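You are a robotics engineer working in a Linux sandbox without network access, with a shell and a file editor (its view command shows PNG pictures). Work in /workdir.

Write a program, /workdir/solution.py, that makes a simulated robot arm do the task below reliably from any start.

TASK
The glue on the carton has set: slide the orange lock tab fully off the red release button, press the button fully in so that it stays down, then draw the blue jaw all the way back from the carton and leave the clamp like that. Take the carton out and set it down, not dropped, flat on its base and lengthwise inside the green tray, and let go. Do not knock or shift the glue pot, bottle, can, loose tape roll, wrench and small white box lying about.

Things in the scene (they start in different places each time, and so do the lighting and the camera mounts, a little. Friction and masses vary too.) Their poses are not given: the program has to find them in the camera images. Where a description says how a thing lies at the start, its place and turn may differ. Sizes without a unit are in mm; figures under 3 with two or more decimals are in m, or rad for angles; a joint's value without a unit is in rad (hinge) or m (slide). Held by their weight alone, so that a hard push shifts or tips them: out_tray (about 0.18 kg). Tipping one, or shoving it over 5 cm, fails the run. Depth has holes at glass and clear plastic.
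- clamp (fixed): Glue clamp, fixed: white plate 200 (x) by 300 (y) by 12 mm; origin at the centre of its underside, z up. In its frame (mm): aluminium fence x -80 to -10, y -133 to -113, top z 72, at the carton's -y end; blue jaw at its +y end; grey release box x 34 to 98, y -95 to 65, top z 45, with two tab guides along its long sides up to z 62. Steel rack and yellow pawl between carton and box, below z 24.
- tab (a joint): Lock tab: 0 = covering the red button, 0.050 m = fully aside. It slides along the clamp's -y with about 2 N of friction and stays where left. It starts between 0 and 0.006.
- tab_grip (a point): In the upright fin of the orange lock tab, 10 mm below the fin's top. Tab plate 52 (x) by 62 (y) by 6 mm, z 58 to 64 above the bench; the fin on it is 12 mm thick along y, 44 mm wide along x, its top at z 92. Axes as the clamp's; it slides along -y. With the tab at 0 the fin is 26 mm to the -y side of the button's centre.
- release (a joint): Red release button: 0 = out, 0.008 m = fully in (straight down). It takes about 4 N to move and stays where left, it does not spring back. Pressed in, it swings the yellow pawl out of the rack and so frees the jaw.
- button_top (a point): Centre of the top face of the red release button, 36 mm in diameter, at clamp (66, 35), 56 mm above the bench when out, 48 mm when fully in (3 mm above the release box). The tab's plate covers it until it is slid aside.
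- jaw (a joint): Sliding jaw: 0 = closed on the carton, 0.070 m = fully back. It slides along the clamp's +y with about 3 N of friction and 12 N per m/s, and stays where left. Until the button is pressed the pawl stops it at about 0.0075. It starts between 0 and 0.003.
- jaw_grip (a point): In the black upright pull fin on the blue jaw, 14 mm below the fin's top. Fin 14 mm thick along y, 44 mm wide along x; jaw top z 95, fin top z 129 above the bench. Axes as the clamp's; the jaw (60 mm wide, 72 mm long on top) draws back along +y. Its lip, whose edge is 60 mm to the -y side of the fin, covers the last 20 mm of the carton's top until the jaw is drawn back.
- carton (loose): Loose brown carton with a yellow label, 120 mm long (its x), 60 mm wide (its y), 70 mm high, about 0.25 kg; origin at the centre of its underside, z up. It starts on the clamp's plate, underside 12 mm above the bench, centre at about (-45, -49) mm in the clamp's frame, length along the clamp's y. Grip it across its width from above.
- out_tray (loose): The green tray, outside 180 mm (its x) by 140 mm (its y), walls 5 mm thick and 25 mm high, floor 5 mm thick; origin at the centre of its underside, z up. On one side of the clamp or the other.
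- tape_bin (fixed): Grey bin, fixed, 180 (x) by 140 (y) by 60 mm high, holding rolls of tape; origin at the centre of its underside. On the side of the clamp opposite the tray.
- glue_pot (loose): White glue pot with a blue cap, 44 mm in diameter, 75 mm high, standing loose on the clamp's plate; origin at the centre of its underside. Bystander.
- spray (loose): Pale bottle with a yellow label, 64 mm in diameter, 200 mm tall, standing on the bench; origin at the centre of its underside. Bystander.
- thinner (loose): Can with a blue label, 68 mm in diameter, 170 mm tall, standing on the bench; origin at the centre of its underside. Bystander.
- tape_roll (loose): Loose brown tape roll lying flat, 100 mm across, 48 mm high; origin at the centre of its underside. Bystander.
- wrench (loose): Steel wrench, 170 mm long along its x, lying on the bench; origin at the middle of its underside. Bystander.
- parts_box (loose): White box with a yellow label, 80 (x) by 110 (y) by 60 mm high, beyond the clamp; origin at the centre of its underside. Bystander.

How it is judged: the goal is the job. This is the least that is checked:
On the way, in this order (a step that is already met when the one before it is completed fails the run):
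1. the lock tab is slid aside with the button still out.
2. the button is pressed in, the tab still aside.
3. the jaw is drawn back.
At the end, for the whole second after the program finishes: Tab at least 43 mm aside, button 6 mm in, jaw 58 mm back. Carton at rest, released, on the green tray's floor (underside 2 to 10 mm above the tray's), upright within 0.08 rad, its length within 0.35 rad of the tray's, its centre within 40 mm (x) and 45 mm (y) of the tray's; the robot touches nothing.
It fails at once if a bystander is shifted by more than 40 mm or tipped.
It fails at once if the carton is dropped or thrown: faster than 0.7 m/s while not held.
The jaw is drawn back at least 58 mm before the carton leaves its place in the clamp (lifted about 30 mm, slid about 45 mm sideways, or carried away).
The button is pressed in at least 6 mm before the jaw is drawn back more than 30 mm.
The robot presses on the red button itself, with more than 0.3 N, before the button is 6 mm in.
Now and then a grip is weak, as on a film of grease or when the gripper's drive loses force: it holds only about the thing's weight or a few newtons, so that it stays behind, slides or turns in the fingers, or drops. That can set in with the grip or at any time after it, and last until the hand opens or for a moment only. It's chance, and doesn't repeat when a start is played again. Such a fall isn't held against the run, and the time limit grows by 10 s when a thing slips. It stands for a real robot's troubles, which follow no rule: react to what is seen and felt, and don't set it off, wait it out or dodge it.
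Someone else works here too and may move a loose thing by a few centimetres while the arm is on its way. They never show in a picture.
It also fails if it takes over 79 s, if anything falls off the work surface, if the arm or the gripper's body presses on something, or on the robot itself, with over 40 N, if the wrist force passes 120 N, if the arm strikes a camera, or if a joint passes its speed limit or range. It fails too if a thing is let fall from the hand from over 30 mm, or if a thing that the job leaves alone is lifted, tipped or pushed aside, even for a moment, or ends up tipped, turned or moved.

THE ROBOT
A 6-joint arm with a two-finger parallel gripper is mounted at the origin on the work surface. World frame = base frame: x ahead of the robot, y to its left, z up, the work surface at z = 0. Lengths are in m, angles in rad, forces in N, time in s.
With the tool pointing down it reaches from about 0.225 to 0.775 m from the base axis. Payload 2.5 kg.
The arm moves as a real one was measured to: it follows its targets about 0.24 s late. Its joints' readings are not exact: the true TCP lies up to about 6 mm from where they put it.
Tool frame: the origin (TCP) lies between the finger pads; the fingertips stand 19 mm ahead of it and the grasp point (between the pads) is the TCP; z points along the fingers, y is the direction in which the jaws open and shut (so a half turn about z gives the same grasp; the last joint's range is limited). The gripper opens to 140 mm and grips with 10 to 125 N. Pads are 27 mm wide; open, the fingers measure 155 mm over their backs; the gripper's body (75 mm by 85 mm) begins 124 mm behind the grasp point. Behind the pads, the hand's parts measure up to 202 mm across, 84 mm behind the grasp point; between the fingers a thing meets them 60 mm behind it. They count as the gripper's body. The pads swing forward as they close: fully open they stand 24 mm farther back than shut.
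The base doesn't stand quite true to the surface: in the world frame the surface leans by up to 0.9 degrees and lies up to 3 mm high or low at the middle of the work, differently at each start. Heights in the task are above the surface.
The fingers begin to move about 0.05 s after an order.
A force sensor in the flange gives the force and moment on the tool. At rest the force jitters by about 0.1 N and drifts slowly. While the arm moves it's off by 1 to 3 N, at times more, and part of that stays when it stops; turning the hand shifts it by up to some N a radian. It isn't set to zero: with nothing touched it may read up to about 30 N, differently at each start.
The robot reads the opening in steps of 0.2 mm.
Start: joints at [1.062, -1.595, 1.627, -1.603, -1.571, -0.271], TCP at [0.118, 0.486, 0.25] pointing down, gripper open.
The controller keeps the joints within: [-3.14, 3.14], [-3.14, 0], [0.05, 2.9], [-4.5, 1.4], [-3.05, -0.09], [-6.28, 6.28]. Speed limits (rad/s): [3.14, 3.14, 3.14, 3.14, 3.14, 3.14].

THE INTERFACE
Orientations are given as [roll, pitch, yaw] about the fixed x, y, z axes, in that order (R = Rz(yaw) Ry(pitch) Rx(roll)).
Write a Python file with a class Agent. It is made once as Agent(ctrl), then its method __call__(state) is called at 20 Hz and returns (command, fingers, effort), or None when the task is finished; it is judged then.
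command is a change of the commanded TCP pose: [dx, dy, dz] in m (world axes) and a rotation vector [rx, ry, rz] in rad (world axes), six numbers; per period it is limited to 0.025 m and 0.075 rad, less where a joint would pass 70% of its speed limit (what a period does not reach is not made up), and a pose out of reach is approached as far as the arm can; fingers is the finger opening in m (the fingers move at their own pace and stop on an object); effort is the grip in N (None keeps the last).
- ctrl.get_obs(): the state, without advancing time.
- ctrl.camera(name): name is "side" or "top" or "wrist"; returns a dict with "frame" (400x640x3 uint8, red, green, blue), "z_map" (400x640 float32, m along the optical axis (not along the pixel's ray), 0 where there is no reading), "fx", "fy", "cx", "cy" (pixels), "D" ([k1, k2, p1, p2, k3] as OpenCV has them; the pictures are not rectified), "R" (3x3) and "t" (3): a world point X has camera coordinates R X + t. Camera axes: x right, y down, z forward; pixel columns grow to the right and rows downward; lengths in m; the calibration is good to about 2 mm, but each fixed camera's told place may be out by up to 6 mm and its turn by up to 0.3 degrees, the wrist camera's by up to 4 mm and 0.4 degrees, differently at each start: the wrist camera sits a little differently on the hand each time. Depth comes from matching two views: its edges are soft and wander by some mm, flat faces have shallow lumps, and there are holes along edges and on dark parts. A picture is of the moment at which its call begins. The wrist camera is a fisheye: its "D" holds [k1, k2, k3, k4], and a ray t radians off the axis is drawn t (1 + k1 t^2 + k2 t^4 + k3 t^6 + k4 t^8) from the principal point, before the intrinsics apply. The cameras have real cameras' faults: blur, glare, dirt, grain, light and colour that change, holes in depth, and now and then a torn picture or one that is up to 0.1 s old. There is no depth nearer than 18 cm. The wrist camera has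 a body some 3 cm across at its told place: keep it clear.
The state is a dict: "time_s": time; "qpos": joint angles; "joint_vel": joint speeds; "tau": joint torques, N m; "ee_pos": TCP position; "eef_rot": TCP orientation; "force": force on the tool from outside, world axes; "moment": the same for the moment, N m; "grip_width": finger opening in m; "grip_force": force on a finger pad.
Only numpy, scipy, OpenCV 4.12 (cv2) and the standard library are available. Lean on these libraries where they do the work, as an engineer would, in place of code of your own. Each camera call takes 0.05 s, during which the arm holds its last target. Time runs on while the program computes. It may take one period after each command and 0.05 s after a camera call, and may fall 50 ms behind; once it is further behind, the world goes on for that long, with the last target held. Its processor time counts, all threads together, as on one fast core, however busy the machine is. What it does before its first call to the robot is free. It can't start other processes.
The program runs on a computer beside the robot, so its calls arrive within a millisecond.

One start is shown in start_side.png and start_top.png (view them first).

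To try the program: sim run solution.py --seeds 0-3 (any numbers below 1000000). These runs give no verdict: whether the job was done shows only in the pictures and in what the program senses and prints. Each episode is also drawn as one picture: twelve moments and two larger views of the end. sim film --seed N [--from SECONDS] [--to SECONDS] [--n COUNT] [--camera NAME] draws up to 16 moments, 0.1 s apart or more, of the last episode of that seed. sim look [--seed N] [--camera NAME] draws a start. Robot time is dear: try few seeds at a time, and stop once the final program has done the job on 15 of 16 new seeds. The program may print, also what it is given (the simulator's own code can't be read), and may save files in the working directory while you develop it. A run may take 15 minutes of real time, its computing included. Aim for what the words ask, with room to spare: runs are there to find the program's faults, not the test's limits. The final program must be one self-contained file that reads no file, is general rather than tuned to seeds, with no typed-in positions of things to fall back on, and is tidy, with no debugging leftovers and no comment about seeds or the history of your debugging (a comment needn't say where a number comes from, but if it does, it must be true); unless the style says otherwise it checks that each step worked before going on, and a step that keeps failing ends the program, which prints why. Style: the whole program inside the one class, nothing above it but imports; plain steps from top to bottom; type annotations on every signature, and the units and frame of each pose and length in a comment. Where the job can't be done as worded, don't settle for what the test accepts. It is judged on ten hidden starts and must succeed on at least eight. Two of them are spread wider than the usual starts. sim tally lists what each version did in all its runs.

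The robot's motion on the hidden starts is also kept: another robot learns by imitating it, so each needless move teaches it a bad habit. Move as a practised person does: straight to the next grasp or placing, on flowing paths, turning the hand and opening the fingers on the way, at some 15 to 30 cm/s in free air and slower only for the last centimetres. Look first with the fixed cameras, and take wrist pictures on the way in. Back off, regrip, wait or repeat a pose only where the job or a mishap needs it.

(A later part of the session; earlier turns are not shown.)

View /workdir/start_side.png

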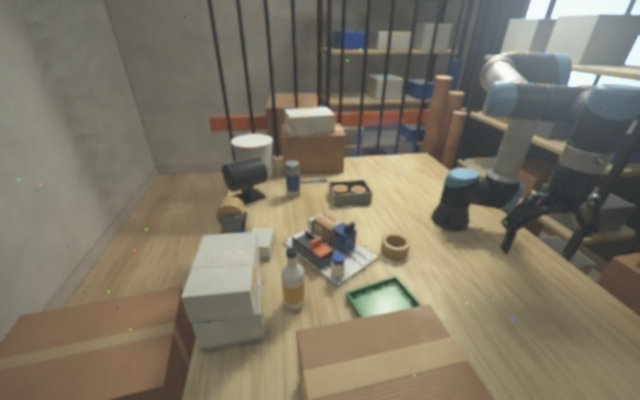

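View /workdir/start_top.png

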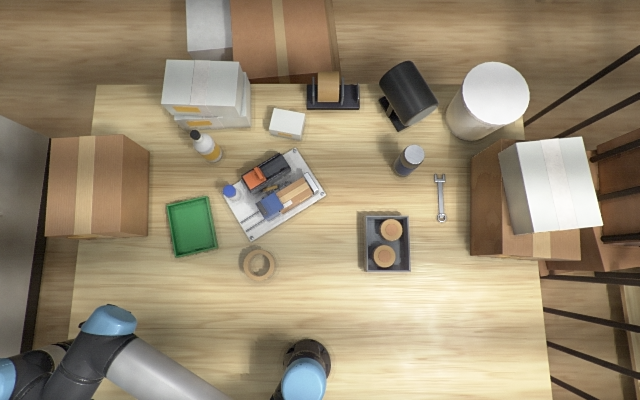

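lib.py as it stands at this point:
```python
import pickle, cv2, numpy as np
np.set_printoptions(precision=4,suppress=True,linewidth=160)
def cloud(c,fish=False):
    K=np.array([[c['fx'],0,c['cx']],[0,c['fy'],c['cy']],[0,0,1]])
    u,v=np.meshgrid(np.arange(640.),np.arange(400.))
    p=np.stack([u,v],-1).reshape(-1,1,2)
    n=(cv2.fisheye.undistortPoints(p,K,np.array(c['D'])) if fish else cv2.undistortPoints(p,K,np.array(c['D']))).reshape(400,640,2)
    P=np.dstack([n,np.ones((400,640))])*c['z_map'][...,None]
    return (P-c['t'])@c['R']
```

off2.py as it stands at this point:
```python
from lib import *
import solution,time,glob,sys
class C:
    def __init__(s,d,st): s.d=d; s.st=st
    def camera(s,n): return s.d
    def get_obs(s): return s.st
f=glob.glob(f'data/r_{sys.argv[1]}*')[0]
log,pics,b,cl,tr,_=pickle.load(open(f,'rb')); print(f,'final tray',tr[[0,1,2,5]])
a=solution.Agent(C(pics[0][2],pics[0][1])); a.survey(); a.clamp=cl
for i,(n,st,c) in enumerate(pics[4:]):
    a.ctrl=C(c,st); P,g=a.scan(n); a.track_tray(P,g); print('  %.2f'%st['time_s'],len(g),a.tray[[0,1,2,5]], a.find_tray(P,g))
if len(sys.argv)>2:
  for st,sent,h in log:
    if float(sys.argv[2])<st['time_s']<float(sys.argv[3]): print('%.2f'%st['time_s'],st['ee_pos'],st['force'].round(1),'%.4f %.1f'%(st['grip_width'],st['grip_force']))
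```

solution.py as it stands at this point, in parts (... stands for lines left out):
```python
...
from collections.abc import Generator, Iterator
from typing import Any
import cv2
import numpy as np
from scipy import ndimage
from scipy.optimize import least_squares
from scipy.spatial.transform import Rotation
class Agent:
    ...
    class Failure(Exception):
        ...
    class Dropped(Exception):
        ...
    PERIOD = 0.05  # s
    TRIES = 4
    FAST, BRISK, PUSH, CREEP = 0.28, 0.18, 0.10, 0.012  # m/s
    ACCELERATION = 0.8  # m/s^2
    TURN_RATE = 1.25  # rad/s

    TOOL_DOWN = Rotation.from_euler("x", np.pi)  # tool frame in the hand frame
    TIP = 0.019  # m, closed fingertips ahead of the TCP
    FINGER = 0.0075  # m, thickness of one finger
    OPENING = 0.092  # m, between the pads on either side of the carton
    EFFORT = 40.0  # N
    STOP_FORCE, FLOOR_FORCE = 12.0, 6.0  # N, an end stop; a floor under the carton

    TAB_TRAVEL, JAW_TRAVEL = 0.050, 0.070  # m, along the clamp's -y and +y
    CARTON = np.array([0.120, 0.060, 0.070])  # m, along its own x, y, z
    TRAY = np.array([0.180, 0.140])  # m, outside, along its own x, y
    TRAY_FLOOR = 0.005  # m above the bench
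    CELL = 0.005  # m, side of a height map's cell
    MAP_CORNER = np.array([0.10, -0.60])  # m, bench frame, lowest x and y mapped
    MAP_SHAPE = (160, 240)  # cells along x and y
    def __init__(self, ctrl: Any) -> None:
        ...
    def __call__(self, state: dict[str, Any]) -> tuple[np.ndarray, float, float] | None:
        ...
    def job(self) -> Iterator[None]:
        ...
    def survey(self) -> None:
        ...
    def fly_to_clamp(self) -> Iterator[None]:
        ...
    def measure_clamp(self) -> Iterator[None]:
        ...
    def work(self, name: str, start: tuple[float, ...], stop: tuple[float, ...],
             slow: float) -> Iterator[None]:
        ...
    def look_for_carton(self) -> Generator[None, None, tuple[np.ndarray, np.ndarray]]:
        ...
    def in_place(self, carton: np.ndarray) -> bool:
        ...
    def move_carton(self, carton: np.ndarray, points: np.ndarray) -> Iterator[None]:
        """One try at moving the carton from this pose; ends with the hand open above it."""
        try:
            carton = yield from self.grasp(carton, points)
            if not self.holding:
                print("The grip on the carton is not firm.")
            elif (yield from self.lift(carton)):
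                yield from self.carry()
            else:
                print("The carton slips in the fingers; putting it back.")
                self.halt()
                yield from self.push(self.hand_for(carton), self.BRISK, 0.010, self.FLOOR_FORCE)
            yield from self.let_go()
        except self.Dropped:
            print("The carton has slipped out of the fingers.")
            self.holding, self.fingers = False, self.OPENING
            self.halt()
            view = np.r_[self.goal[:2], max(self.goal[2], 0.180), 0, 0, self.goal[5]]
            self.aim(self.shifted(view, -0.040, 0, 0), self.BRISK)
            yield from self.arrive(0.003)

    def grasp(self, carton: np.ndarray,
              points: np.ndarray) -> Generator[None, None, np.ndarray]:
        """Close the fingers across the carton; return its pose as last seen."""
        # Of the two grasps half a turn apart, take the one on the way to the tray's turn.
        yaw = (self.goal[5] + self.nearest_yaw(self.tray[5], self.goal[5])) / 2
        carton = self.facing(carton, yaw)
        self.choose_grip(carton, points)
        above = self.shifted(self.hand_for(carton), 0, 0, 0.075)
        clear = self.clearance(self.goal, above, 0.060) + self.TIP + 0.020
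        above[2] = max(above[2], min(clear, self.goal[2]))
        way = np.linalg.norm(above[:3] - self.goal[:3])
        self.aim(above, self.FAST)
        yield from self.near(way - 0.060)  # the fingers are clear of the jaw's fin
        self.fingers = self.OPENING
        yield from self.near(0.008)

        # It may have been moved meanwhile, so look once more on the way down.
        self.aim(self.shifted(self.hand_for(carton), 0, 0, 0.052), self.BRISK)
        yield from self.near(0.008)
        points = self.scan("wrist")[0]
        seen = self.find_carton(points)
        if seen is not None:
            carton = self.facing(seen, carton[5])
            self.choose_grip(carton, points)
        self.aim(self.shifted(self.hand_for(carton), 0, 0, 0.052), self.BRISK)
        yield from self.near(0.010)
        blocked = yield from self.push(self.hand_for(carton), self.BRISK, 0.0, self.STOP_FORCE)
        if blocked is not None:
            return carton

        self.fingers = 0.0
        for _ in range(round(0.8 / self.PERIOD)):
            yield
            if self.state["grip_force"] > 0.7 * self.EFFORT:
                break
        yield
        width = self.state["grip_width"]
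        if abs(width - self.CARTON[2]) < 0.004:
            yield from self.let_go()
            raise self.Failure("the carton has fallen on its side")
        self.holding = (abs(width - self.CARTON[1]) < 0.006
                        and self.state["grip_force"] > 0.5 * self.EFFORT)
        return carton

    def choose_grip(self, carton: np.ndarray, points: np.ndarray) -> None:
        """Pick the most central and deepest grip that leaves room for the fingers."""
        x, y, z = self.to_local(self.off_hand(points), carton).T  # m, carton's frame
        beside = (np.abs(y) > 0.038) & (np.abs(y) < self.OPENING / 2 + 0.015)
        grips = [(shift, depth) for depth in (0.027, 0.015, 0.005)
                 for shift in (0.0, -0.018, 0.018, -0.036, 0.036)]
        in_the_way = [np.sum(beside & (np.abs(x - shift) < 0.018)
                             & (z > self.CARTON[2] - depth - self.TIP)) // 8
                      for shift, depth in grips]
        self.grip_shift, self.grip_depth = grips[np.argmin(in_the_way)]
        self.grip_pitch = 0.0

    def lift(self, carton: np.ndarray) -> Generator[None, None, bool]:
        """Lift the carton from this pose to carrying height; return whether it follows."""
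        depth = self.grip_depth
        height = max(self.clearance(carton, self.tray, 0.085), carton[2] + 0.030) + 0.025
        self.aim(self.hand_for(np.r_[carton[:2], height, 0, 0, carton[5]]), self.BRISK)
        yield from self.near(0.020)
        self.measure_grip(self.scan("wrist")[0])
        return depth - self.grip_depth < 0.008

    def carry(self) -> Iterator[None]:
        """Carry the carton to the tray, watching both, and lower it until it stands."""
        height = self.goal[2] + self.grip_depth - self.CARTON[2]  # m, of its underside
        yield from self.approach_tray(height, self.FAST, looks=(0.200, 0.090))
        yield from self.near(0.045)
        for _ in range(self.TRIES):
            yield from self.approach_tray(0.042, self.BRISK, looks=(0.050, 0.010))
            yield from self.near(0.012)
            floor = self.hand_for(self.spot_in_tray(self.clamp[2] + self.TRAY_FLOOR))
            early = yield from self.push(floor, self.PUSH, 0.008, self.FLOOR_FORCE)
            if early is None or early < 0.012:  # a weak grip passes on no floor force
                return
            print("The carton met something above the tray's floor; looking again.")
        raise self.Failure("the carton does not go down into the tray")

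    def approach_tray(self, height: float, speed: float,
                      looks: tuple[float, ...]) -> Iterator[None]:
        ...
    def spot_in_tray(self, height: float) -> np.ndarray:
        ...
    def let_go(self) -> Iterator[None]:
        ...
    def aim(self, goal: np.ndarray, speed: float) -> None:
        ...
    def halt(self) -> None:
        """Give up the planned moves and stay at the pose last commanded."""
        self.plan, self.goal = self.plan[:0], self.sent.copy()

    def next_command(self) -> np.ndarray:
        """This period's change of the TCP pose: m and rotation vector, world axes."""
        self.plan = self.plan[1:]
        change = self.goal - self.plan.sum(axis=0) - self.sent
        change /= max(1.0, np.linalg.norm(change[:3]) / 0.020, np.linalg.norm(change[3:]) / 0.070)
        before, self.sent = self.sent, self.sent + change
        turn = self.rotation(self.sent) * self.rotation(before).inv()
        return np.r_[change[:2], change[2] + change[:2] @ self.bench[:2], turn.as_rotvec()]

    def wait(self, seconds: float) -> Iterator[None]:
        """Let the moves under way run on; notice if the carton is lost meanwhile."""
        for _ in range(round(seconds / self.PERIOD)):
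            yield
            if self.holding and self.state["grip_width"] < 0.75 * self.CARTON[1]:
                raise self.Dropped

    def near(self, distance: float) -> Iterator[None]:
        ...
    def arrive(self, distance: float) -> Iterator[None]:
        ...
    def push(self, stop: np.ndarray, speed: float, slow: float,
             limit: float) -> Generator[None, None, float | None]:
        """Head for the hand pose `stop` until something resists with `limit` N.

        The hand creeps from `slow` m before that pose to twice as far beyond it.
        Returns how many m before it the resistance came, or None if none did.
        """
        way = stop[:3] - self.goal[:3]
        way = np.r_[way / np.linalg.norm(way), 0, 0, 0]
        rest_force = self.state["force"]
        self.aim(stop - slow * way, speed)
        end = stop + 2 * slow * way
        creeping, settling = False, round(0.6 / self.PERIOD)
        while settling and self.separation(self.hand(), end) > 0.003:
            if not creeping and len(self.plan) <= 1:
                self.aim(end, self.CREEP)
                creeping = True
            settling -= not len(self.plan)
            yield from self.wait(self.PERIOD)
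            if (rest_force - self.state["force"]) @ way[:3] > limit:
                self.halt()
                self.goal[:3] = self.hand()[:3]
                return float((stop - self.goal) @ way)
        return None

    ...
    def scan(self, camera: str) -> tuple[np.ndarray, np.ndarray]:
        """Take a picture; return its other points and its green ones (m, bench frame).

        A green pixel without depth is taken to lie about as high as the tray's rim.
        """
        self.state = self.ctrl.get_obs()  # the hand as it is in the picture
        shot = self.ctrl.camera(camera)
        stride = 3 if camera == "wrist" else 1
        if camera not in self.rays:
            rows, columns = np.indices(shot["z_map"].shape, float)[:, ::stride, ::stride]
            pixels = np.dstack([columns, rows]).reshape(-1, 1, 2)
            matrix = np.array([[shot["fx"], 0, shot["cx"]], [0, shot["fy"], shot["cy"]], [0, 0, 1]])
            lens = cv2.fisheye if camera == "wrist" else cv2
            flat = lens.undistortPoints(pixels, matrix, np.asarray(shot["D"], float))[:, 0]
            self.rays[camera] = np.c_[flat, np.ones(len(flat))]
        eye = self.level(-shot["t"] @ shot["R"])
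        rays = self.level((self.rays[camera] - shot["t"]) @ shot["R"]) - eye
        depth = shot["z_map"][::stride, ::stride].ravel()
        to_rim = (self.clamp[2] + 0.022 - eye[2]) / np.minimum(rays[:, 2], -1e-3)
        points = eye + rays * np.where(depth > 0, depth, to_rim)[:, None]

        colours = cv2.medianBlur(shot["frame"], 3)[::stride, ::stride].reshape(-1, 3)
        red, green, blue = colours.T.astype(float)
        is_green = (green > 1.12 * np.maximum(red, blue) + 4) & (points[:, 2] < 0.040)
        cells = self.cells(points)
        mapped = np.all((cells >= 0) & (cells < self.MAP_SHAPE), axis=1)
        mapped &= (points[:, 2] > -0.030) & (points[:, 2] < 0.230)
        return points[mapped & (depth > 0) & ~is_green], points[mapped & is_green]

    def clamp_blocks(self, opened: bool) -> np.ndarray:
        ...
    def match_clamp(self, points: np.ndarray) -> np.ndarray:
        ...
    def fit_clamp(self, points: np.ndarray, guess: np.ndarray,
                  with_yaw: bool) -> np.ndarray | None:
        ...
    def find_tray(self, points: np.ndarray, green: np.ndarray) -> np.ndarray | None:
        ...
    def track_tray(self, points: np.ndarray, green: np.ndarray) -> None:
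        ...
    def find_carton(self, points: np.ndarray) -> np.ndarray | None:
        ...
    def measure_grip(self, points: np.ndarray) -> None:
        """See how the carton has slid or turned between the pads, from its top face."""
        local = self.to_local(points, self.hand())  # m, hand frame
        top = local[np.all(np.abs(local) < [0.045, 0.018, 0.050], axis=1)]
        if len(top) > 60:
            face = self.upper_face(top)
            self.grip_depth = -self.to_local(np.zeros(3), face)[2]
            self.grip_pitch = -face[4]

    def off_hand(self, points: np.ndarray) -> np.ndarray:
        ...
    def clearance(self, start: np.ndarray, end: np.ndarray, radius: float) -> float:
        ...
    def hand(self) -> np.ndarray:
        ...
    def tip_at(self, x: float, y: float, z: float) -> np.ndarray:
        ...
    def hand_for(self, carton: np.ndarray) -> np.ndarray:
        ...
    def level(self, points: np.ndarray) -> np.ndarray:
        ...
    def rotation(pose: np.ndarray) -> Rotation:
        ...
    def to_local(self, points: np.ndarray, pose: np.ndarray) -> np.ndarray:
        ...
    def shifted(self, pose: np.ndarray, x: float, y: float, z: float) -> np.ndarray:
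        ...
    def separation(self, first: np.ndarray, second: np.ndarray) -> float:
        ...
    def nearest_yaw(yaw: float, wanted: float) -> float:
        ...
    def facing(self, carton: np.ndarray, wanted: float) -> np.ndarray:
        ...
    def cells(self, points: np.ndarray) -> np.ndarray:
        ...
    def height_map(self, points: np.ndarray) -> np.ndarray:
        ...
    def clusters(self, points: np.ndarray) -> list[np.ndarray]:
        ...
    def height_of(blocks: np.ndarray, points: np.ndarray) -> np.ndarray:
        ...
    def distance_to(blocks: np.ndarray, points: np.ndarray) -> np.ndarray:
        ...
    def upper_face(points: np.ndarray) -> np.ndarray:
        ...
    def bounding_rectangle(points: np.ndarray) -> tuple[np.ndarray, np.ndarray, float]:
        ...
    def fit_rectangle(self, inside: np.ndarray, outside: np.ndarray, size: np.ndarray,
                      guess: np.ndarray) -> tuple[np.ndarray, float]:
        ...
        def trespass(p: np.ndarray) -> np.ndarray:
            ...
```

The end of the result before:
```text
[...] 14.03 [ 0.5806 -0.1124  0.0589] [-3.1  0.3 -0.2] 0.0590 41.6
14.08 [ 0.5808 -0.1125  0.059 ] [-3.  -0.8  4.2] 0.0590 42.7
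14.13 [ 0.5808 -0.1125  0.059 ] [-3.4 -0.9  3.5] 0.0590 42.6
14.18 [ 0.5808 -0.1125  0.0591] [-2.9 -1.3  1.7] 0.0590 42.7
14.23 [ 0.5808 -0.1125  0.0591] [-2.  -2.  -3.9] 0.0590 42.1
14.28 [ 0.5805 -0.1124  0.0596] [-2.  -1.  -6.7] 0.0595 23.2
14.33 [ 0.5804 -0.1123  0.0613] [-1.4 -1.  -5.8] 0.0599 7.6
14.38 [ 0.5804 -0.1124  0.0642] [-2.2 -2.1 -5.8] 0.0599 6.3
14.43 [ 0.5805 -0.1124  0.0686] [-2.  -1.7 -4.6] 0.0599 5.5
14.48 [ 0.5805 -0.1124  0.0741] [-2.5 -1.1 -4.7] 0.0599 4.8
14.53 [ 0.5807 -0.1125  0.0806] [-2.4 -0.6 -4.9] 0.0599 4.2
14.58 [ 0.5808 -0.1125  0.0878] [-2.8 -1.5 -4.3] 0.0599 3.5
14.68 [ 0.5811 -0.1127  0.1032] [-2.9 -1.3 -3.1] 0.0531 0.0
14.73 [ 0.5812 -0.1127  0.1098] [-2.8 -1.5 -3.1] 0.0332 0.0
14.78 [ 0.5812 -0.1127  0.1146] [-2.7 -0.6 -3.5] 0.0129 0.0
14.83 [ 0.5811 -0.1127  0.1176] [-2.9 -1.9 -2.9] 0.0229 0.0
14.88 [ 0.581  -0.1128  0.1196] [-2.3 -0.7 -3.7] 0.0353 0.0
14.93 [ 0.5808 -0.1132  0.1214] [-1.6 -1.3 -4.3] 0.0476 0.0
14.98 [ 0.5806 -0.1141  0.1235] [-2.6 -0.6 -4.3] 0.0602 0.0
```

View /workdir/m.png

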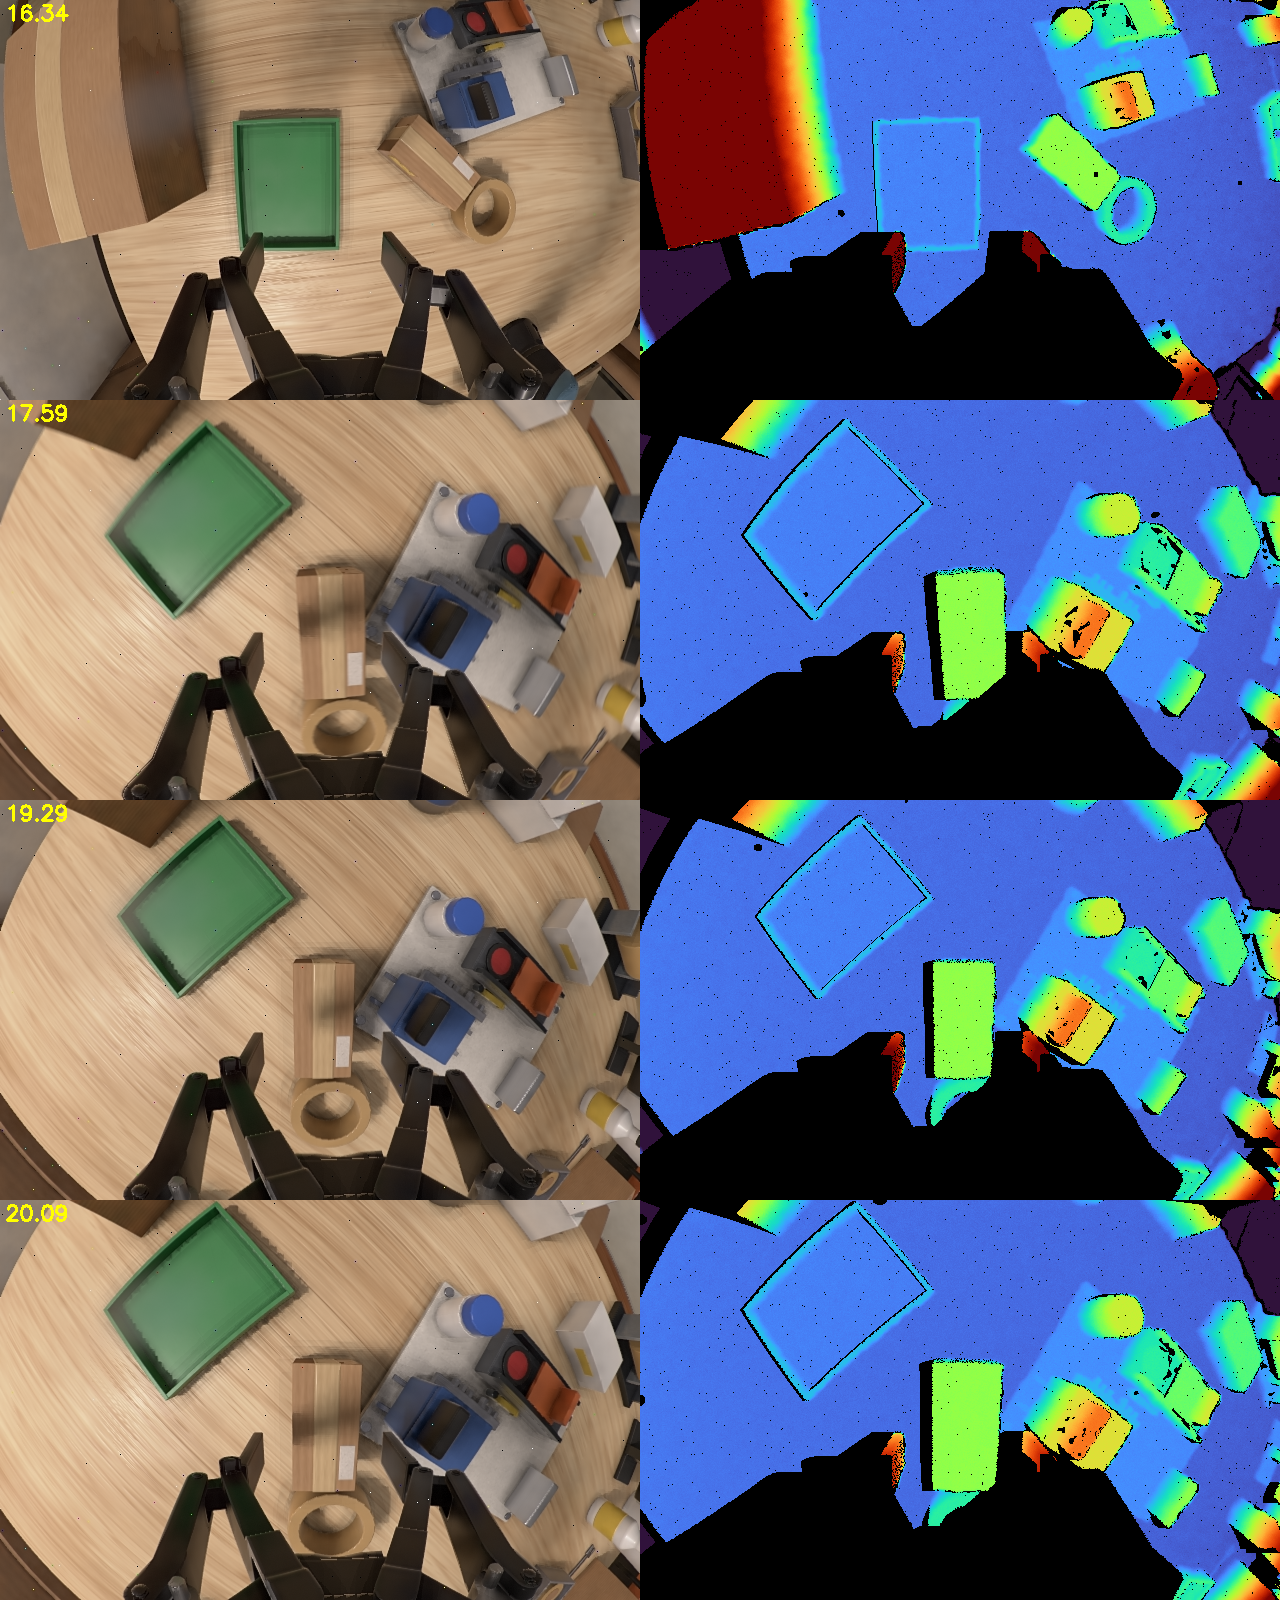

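```bash
cd /workdir; cat > v6.py <<'E'
from lib import *
import glob
ims=[]
for f,ts in (('16823',(15.17,15.42,16.02)),('15010',(14.89,15.34,23.84))):
  log,pics,*_=pickle.load(open(glob.glob(f'data/r_{f}*')[0],'rb'))
  for t in ts:
    n,st,c=min(pics,key=lambda p:abs(p[1]['time_s']-t))
    fr=cv2.medianBlur(c['frame'],3).astype(float); r,g,b=fr.transpose(2,0,1)
    m=g>1.12*np.maximum(r,b)+4; im=c['frame'][...,::-1].copy(); i2=im.copy(); i2[m]=(255,0,255); i2[m&(c['z_map']>0)]=(0,255,255)
    print(t,np.percentile(g[m],[5,25,50,75]),np.percentile((g-np.maximum(r,b))[m],[5,25,50,75]))
    ims.append(np.hstack([im,i2]))
cv2.imwrite('m.png',np.vstack(ims))
E
python3 v6.py
```

View /workdir/m.png

```text
15.17 [28. 32. 66. 75.] [10. 16. 25. 30.]
15.42 [28. 43. 73. 88.] [10. 17. 28. 35.]
16.02 [51. 72. 77. 83.] [21. 27. 29. 32.]
14.89 [ 30.  71. 119. 124.] [ 9.  25.  39.5 43. ]
15.34 [ 48.25 109.   122.   130.  ] [19.   29.25 39.   42.  ]
23.84 [ 57.  72.  93. 126.] [20. 27. 32. 39.]
```

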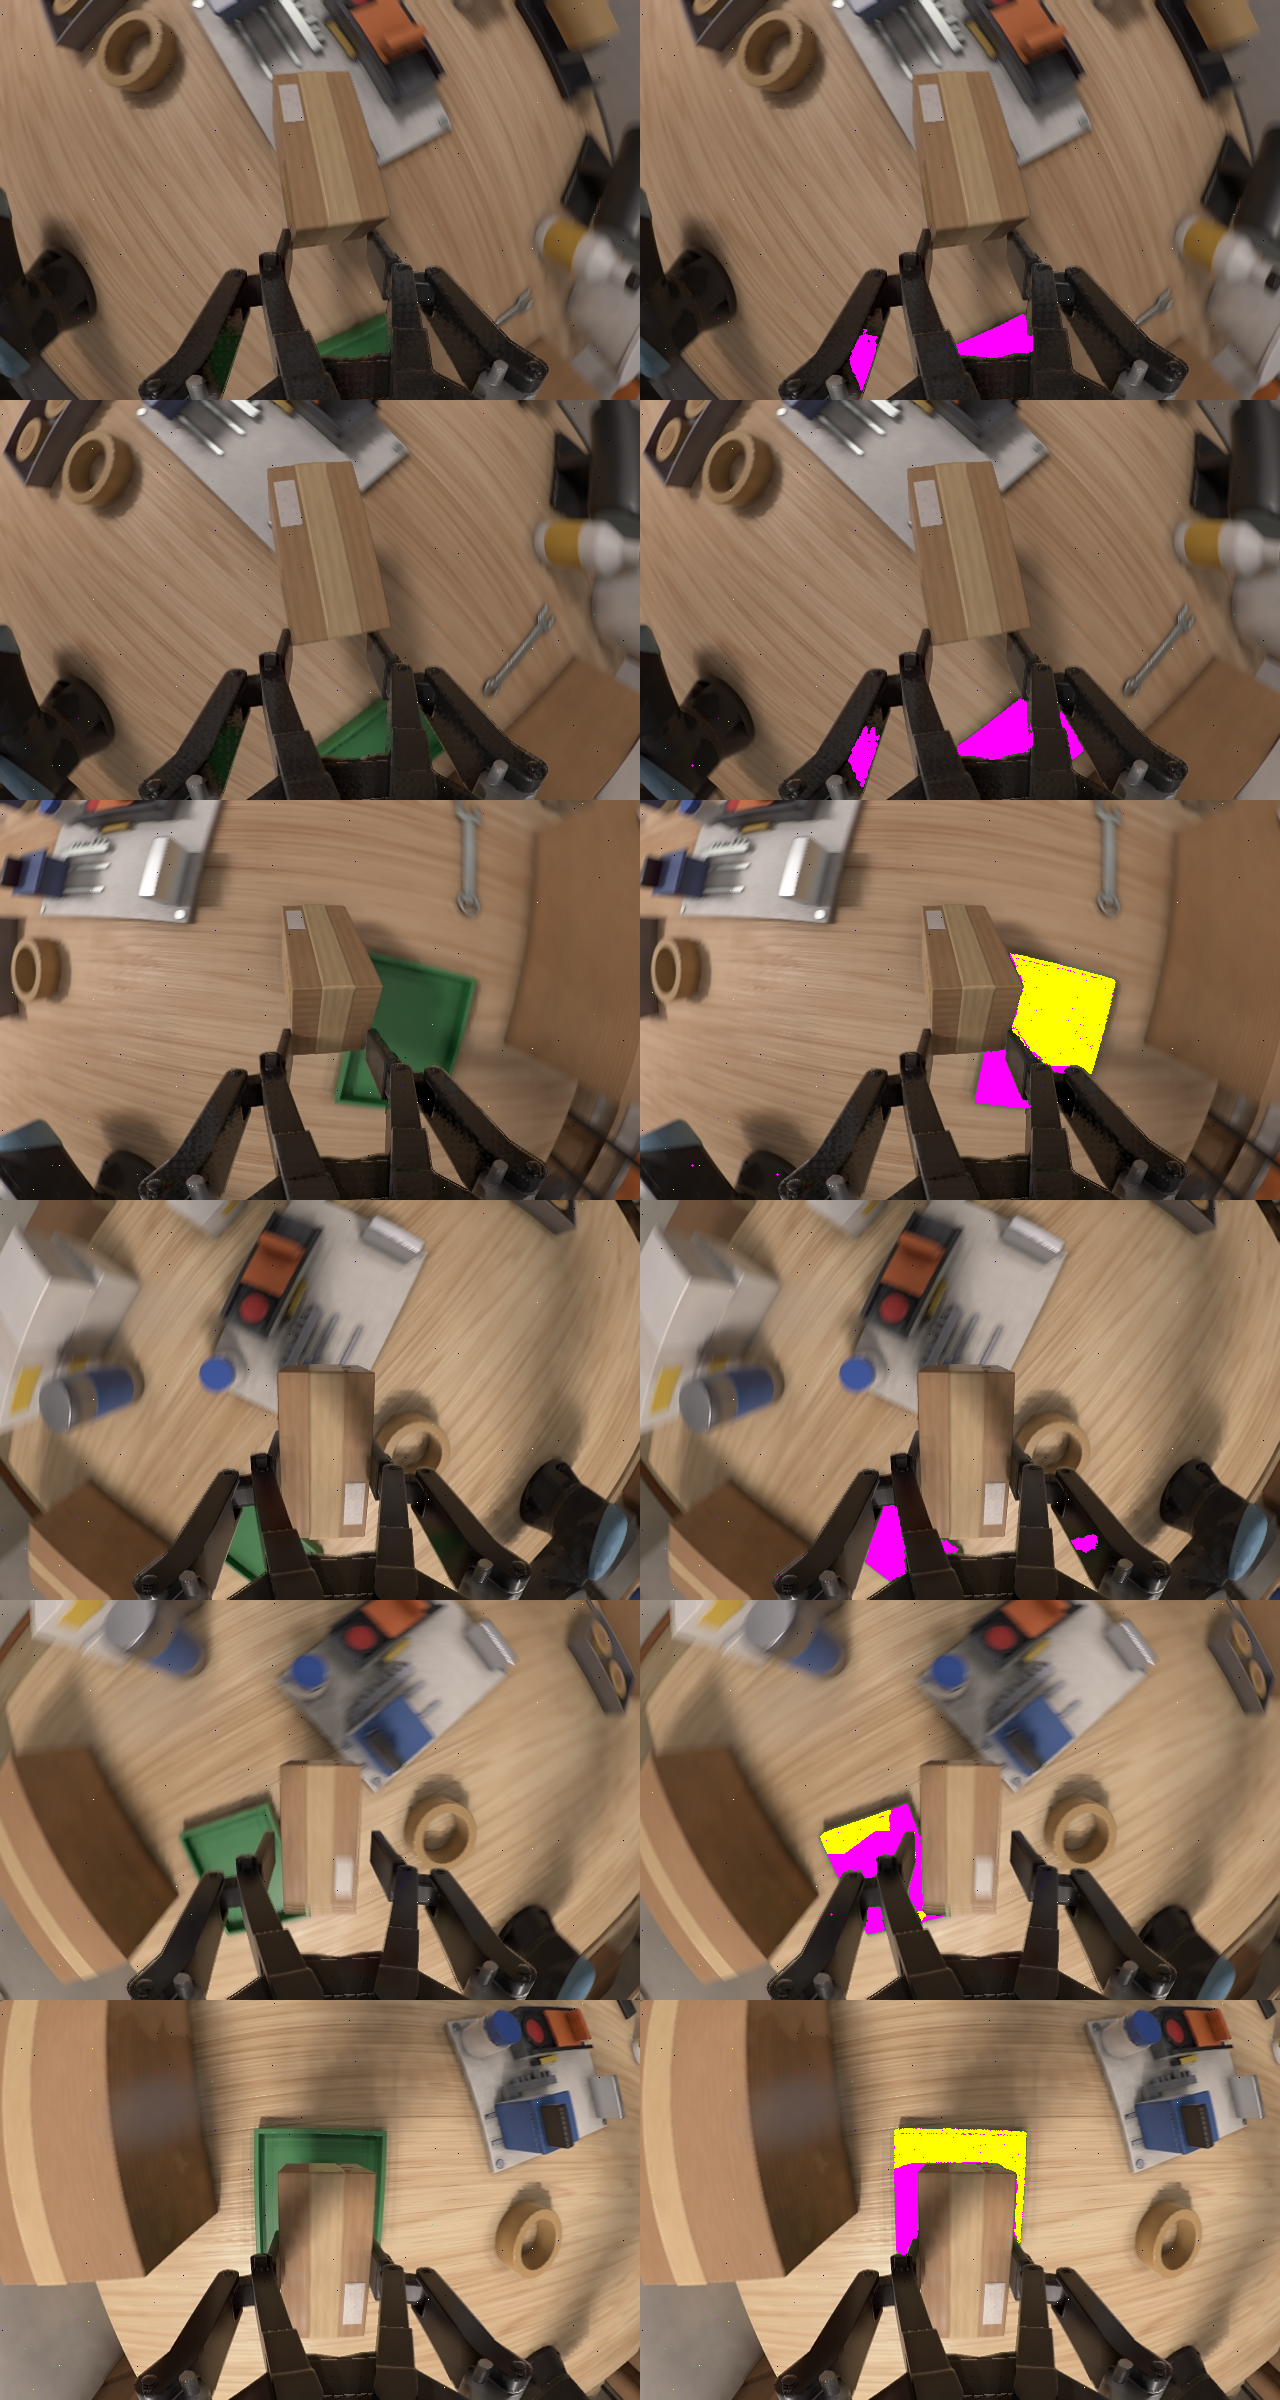

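```bash
cd /workdir; python3 - <<'E'
s=open('solution.py').read()
def rep(a,b):
    global s
    assert s.count(a)==1,(s.count(a),a); s=s.replace(a,b)
def between(a,b,new):
    global s
    i=s.index(a); j=s.index(b,i); s=s[:i]+new+s[j:]
rep('''        cells = self.cells(points)
        mapped =''','''        # The dark hand, which fills the foot of the wrist picture, mirrors the tray.
        is_green &= (depth > 0) | ((self.rays[camera][:, 1] < 0.2) & (green > 0.3 * green.mean()))
        cells = self.cells(points)
        mapped =''')
rep("EFFORT = 40.0","EFFORT = 35.0")
rep('''        """Give up the planned moves and stay at the pose last commanded."""
        self.plan, self.goal = self.plan[:0], self.sent.copy()''','''        """Give up the planned moves and stay where the hand is."""
        self.plan, self.goal = self.plan[:0], np.r_[self.hand()[:3], self.sent[3:]]''')
rep('''                self.goal[:3] = self.hand()[:3]
''','')
rep("< 0.75 * self.CARTON[1]","< self.CARTON[1] - 0.006")
rep("np.linalg.norm(change[:3]) / 0.020","np.linalg.norm(change[:3]) / 0.022")
rep('''        self.holding = (abs(width - self.CARTON[1]) < 0.006
                        and self.state["grip_force"] > 0.5 * self.EFFORT)
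        return carton
''','''        self.holding = abs(width - self.CARTON[1]) < 0.005 and self.grip_is_firm()
        return carton

    def grip_is_firm(self) -> bool:
        """Whether the pads press with most of the force ordered."""
        return self.state["grip_force"] > 0.7 * self.EFFORT
''')
rep('''if self.state["grip_force"] > 0.7 * self.EFFORT:''','''if self.grip_is_firm():''')
rep('''        yield from self.near(0.020)
        self.measure_grip(''','''        for _ in self.near(0.020):
            yield
            if not self.grip_is_firm():
                return False
        self.measure_grip(''')
rep('''                yield from self.push(self.hand_for(carton), self.BRISK, 0.010, self.FLOOR_FORCE)
''','''                yield from self.put_back(carton)
''')
rep('''                self.halt()
                yield from self.put_back''','''                yield from self.put_back''')
rep('''    def carry(self)''','''    def put_back(self, carton: np.ndarray) -> Iterator[None]:
        """Lower a slipping carton to the pose it was taken from, if it has left it."""
        self.halt()
        yield from self.wait(0.15)
        self.measure_grip(self.scan("wrist")[0])
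        if self.goal[2] > self.hand_for(carton)[2] + 0.010:
            yield from self.push(self.hand_for(carton), self.PUSH, 0.005, self.FLOOR_FORCE)

    def carry(self)''')
rep('''            self.grip_depth = -self.to_local(np.zeros(3), face)[2]
            self.grip_pitch = -face[4]''','''            if abs(face[3]) < 0.15 and abs(face[4]) < 0.45:  # else it is not the top face
                self.grip_depth = -self.to_local(np.zeros(3), face)[2]
                self.grip_pitch = -face[4]''')
rep("self.OPENING / 2 + 0.015","self.OPENING / 2 + 0.020")
rep("np.abs(x - shift) < 0.018","np.abs(x - shift) < 0.022")
rep("self.approach_tray(0.042, self.BRISK, looks","self.approach_tray(0.042, 0.15, looks")
rep("self.aim(self.shifted(view, -0.040, 0, 0), self.BRISK)","self.aim(self.shifted(view, -0.040, 0, 0), self.FAST)")
rep("max(self.goal[2], 0.180)","max(self.goal[2] + 0.020, 0.180)")
open('solution.py','w').write(s)
E
python3 off2.py 16823 | cut -c1-60; rm data/r_*; sim run dev.py --seeds 20-27 2>&1 | cut -c1-200 > o.txt; grep -v "dtray\|drawn" o.txt
```

```text
data/r_16823_19593.pkl final tray [ 0.3188 -0.4509  0.0007  
  10.87 408 [ 0.3604 -0.3616  0.0018  3.1095] None
  12.57 0 [ 0.3604 -0.3616  0.0018  3.1095] None
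  14.27 1 [ 0.3604 -0.3616  0.0018  3.1095] None
  15.17 0 [ 0.3604 -0.3616  0.0018  3.1095] None
  15.42 0 [ 0.3604 -0.3616  0.0007  3.1095] None
  16.02 1014 [ 0.338  -0.3937  0.0013  3.0703] [ 0.338  -0.3
  17.87 1786 [ 0.319  -0.4509  0.001   2.7159] [ 0.3193 -0.4
  18.92 1026 [ 0.3202 -0.4514  0.0026  2.6976] [ 0.3199 -0.4
seed 20: ran (20.0 s, 0.4 s of it while the program computed)
  peaks (forces smoothed over 0.04 s; joint_speed as a share of its limit): {'wrist_N': 24.77, 'joint_speed': 0.48}; upsets: ['out_tray was moved 26 mm at 13.0 s']
  printed:
    0.00 survey [ 0.524 -0.118  0.    -0.402] [ 0.383 -0.394  0.188]
    4.05 clamp d [0.003 0.006 0.01  0.   ]
    6.00 push -0.0007 [-0.    -0.001  0.   ]
    8.05 push -0.0011 [ 0.    -0.    -0.001]
    11.10 push -0.0012 [0.001 0.001 0.   ]
    11.10 carton [ 0.463 -0.14   0.021  0.002 -0.007  1.214] ('clamp', array([-0.047, -0.051,  0.011]), 'tray', array([0.127, 0.234, 0.021]))
    12.85 carton [ 0.461 -0.141  0.021  0.002  0.001  1.202] ('clamp', array([-0.049, -0.052,  0.011]), 'tray', array([0.117, 0.225, 0.013]))
    13.75 push None [ 0.    -0.     0.002]
    14.00 grip 0.0 0.027 0.059168000000000005 38.00207197666168
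    14.45 lift True 0.140 grip 0.0261 -0.002
    17.55 push -0.0022 [-0.     0.    -0.002]
    18.65 carton [ 0.362 -0.369  0.013  0.003  0.001  0.203] ('clamp', array([-0.051, -0.302,  0.003]), 'tray', array([0.001, 0.002, 0.005]))
    Done: the clamp is open and the carton stands in the tray.
    18.65 end /workdir/data/r_23911_19742.pkl
seed 21: ran (19.67 s, 0.38 s of it while the program computed)
  peaks (forces smoothed over 0.04 s; joint_speed as a share of its limit): {'wrist_N': 25.68, 'joint_speed': 0.47}
  printed:
    0.00 survey [ 0.503  0.041 -0.001 -0.435] [ 0.38  -0.364  0.121]
    3.58 clamp d [-0.001 -0.007 -0.003  0.   ]
    5.42 push 0.0008 [0.001 0.001 0.   ]
    7.28 push 0.0011 [-0.    -0.     0.001]
    10.53 push -0.0037 [0.002 0.003 0.   ]
    10.53 carton [ 0.44   0.007  0.009 -0.003  0.006  1.149] ('clamp', array([-0.046, -0.05 ,  0.013]), 'tray', array([0.104, 0.361, 0.009]))
    12.28 carton [ 0.439  0.01   0.009 -0.009  0.005  1.137] ('clamp', array([-0.047, -0.048,  0.012]), 'tray', array([0.106, 0.371, 0.008]))
    13.18 push None [ 0.    -0.     0.002]
    13.43 grip 0.0 0.027 0.059168000000000005 36.203797459602356
    13.97 lift True 0.140 grip 0.0268 0.002
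    17.23 push 0.0031 [-0.     0.     0.003]
    18.32 carton [ 0.378 -0.369  0.004 -0.014  0.004  0.147] ('clamp', array([ 0.057, -0.418,  0.007]), 'tray', array([ 0.001, -0.   ,  0.006]))
    Done: the clamp is open and the carton stands in the tray.
    18.32 end /workdir/data/r_23912_19744.pkl
seed 22: ran (20.73 s, 0.38 s of it while the program computed)
  peaks (forces smoothed over 0.04 s; joint_speed as a share of its limit): {'wrist_N': 24.57, 'joint_speed': 0.34}
  printed:
    0.00 survey [ 0.616  0.025 -0.     0.563] [0.572 0.328 0.177]
    3.68 clamp d [ 0.007  0.005 -0.005  0.   ]
    5.68 push -0.0008 [ 0.001 -0.     0.   ]
    7.63 push 0.0003 [ 0. -0.  0.]
    10.68 push -0.0014 [-0.     0.001  0.   ]
    10.68 carton [ 0.611 -0.039  0.007  0.005  0.01   2.17 ] ('clamp', array([-0.047, -0.052,  0.012]), 'tray', array([-0.026, -0.368,  0.007]))
    12.38 carton [ 0.609 -0.036  0.006  0.004  0.011  2.175] ('clamp', array([-0.047, -0.049,  0.011]), 'tray', array([-0.029, -0.369,  0.013]))
    13.28 push None [-0.     0.     0.002]
    13.53 grip 0.0 0.027 0.059340000000000004 37.1635776758194
    14.38 lift True 0.197 grip 0.0261 0.001
    18.28 push -0.0009 [ 0.    -0.    -0.001]
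    19.38 carton [ 0.575  0.333 -0.001 -0.006 -0.009  0.177] ('clamp', array([0.121, 0.282, 0.004]), 'tray', array([0.001, 0.   , 0.004]))
    Done: the clamp is open and the carton stands in the tray.
    19.38 end /workdir/data/r_23913_19743.pkl
seed 23: ran (19.84 s, 0.39 s of it while the program computed)
  peaks (forces smoothed over 0.04 s; joint_speed as a share of its limit): {'wrist_N': 24.58, 'joint_speed': 0.46}; upsets: ['out_tray was moved 27 mm at 5.5 s']
  printed:
    0.00 survey [ 0.502  0.005  0.    -0.446] [ 0.54  -0.332  3.051]
    3.69 clamp d [-0.001  0.003  0.01   0.   ]
    5.64 push -0.0013 [-0.001 -0.001  0.   ]
    7.89 push -0.0036 [ 0.    -0.    -0.004]
    11.14 push -0.0035 [0.002 0.003 0.   ]
    11.14 carton [ 0.439 -0.017  0.023  0.004  0.002  1.117] ('clamp', array([-0.046, -0.049,  0.012]), 'tray', array([ 0.129, -0.305,  0.023]))
    12.89 carton [ 0.439 -0.019  0.022 -0.005  0.006  1.122] ('clamp', array([-0.044, -0.051,  0.011]), 'tray', array([ 0.149, -0.282,  0.009]))
    13.79 push None [0.    0.    0.002]
    14.04 grip 0.0 0.027 0.059168000000000005 36.97522044181824
    14.64 lift True 0.160 grip 0.0262 -0.002
    17.39 push 0.0061 [-0.    -0.     0.006]
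    18.49 carton [ 0.564 -0.312  0.016  0.006  0.001  3.07 ] ('clamp', array([ 0.194, -0.261,  0.005]), 'tray', array([-0.001, -0.   ,  0.005]))
    Done: the clamp is open and the carton stands in the tray.
    18.49 end /workdir/data/r_23916_19742.pkl
seed 24: ran (18.8 s, 0.3 s of it while the program computed)
  peaks (forces smoothed over 0.04 s; joint_speed as a share of its limit): {'wrist_N': 33.79, 'joint_speed': 0.53}; upsets: ['out_tray was moved 35 mm at 14.0 s']
  printed:
    0.00 survey [0.478 0.086 0.    0.467] [ 0.386 -0.268  0.066]
    3.10 clamp d [0.009 0.    0.009 0.   ]
    5.40 push -0.0049 [ 0.002 -0.004 -0.   ]
    7.25 push 0.0015 [ 0.    -0.     0.002]
    10.00 push 0.0025 [ 0.001 -0.002  0.   ]
    10.00 carton [ 0.469  0.019  0.022 -0.004  0.006  2.04 ] ('clamp', array([-0.046, -0.051,  0.012]), 'tray', array([0.101, 0.282, 0.022]))
    11.75 carton [ 0.472  0.014  0.021 -0.001  0.014  2.036] ('clamp', array([-0.045, -0.057,  0.012]), 'tray', array([0.095, 0.274, 0.012]))
    12.65 push None [-0.     0.     0.002]
    12.90 grip 0.0 0.027 0.059168000000000005 37.472712993621826
    13.35 lift True 0.140 grip 0.0261 0.002
    16.35 push 0.0004 [ 0. -0.  0.]
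    17.45 carton [ 0.364 -0.284  0.015 -0.016 -0.004  0.082] ('clamp', array([-0.276, -0.276,  0.005]), 'tray', array([0.001, 0.002, 0.004]))
    Done: the clamp is open and the carton stands in the tray.
    17.45 end /workdir/data/r_26358_19764.pkl
seed 25: ran (19.82 s, 0.33 s of it while the program computed)
  peaks (forces smoothed over 0.04 s; joint_speed as a share of its limit): {'wrist_N': 21.77, 'joint_speed': 0.5}
  printed:
    0.00 survey [ 0.606  0.061 -0.    -0.291] [0.379 0.286 0.018]
    3.73 clamp d [0.008 0.004 0.008 0.   ]
    5.88 push -0.0033 [-0.001 -0.003  0.   ]
    7.78 push 0.0007 [ 0.    -0.     0.001]
    10.57 push 0.0019 [-0.    -0.002  0.   ]
    10.57 carton [ 0.553  0.03   0.019 -0.006 -0.004  1.311] ('clamp', array([-0.049, -0.052,  0.011]), 'tray', array([ 0.169, -0.259,  0.019]))
    12.32 carton [ 0.549  0.027  0.019 -0.002 -0.001  1.335] ('clamp', array([-0.051, -0.056,  0.011]), 'tray', array([ 0.166, -0.262,  0.019]))
    13.22 push None [0.    0.    0.002]
    13.47 grip 0.0 0.027 0.059168000000000005 37.151203751564026
    14.07 lift True 0.163 grip 0.0262 0.003
    17.38 push -0.0002 [ 0.  0. -0.]
    18.48 carton [ 0.387  0.297  0.012  0.009 -0.015  0.043] ('clamp', array([-0.284,  0.157,  0.004]), 'tray', array([0.002, 0.005, 0.004]))
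    Done: the clamp is open and the carton stands in the tray.
    18.48 end /workdir/data/r_26423_19766.pkl
seed 26: ran (20.75 s, 0.35 s of it while the program computed)
  peaks (forces smoothed over 0.04 s; joint_speed as a share of its limit): {'wrist_N': 23.48, 'joint_speed': 0.34}
  printed:
    0.00 survey [0.587 0.012 0.001 0.583] [0.48  0.342 2.994]
    3.60 clamp d [0.003 0.001 0.015 0.   ]
    5.75 push -0.0033 [ 0.002 -0.003 -0.   ]
    7.85 push -0.0017 [ 0.    -0.    -0.002]
    10.80 push -0.0 [0. 0. 0.]
    10.80 carton [ 0.581 -0.055  0.028  0.007  0.007  2.142] ('clamp', array([-0.045, -0.051,  0.012]), 'tray', array([-0.158,  0.378,  0.028]))
    12.55 carton [ 0.585 -0.049  0.028 -0.002  0.008  2.145] ('clamp', array([-0.038, -0.048,  0.011]), 'tray', array([-0.152,  0.372,  0.014]))
    13.45 push None [-0.    -0.     0.002]
    13.70 grip 0.0 0.027 0.059168000000000005 37.83934235572815
    14.45 lift True 0.197 grip 0.0261 -0.002
    18.30 push -0.0014 [ 0.     0.    -0.001]
    19.40 carton [0.48  0.346 0.02  0.004 0.006 3.008] ('clamp', array([0.092, 0.339, 0.004]), 'tray', array([-0.002, -0.003,  0.005]))
    Done: the clamp is open and the carton stands in the tray.
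    19.40 end /workdir/data/r_26470_19766.pkl
seed 27: ran (21.02 s, 0.32 s of it while the program computed)
  peaks (forces smoothed over 0.04 s; joint_speed as a share of its limit): {'wrist_N': 29.91, 'joint_speed': 0.46}; upsets: ['out_tray was moved 32 mm at 15.6 s']
  printed:
    0.00 survey [ 0.517 -0.102 -0.    -0.657] [ 0.478 -0.451  3.063]
    3.97 clamp d [ 0.    -0.003  0.002  0.   ]
    5.52 push 0.0036 [0.002 0.003 0.   ]
    7.37 push 0.0009 [ 0.    -0.     0.001]
    10.87 push -0.0066 [0.004 0.005 0.   ]
    10.87 carton [ 0.454 -0.116  0.013  0.    -0.     0.912] ('clamp', array([-0.044, -0.047,  0.012]), 'tray', array([ 0.05 , -0.332,  0.013]))
    12.62 carton [ 0.456 -0.114  0.012 -0.007 -0.007  0.916] ('clamp', array([-0.043, -0.044,  0.011]), 'tray', array([ 0.036, -0.336,  0.009]))
    13.52 push None [-0.    -0.     0.002]
    13.77 grip 0.0 0.027 0.059168000000000005 37.33297348022461
    14.67 lift True 0.212 grip 0.0263 0.003
    18.57 push -0.0021 [ 0.     0.    -0.002]
    19.67 carton [ 0.452 -0.436  0.004  0.004  0.006  3.055] ('clamp', array([ 0.15 , -0.302,  0.003]), 'tray', array([-0.001,  0.003,  0.005]))
    Done: the clamp is open and the carton stands in the tray.
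    19.67 end /workdir/data/r_26475_19767.pkl
8 run
```

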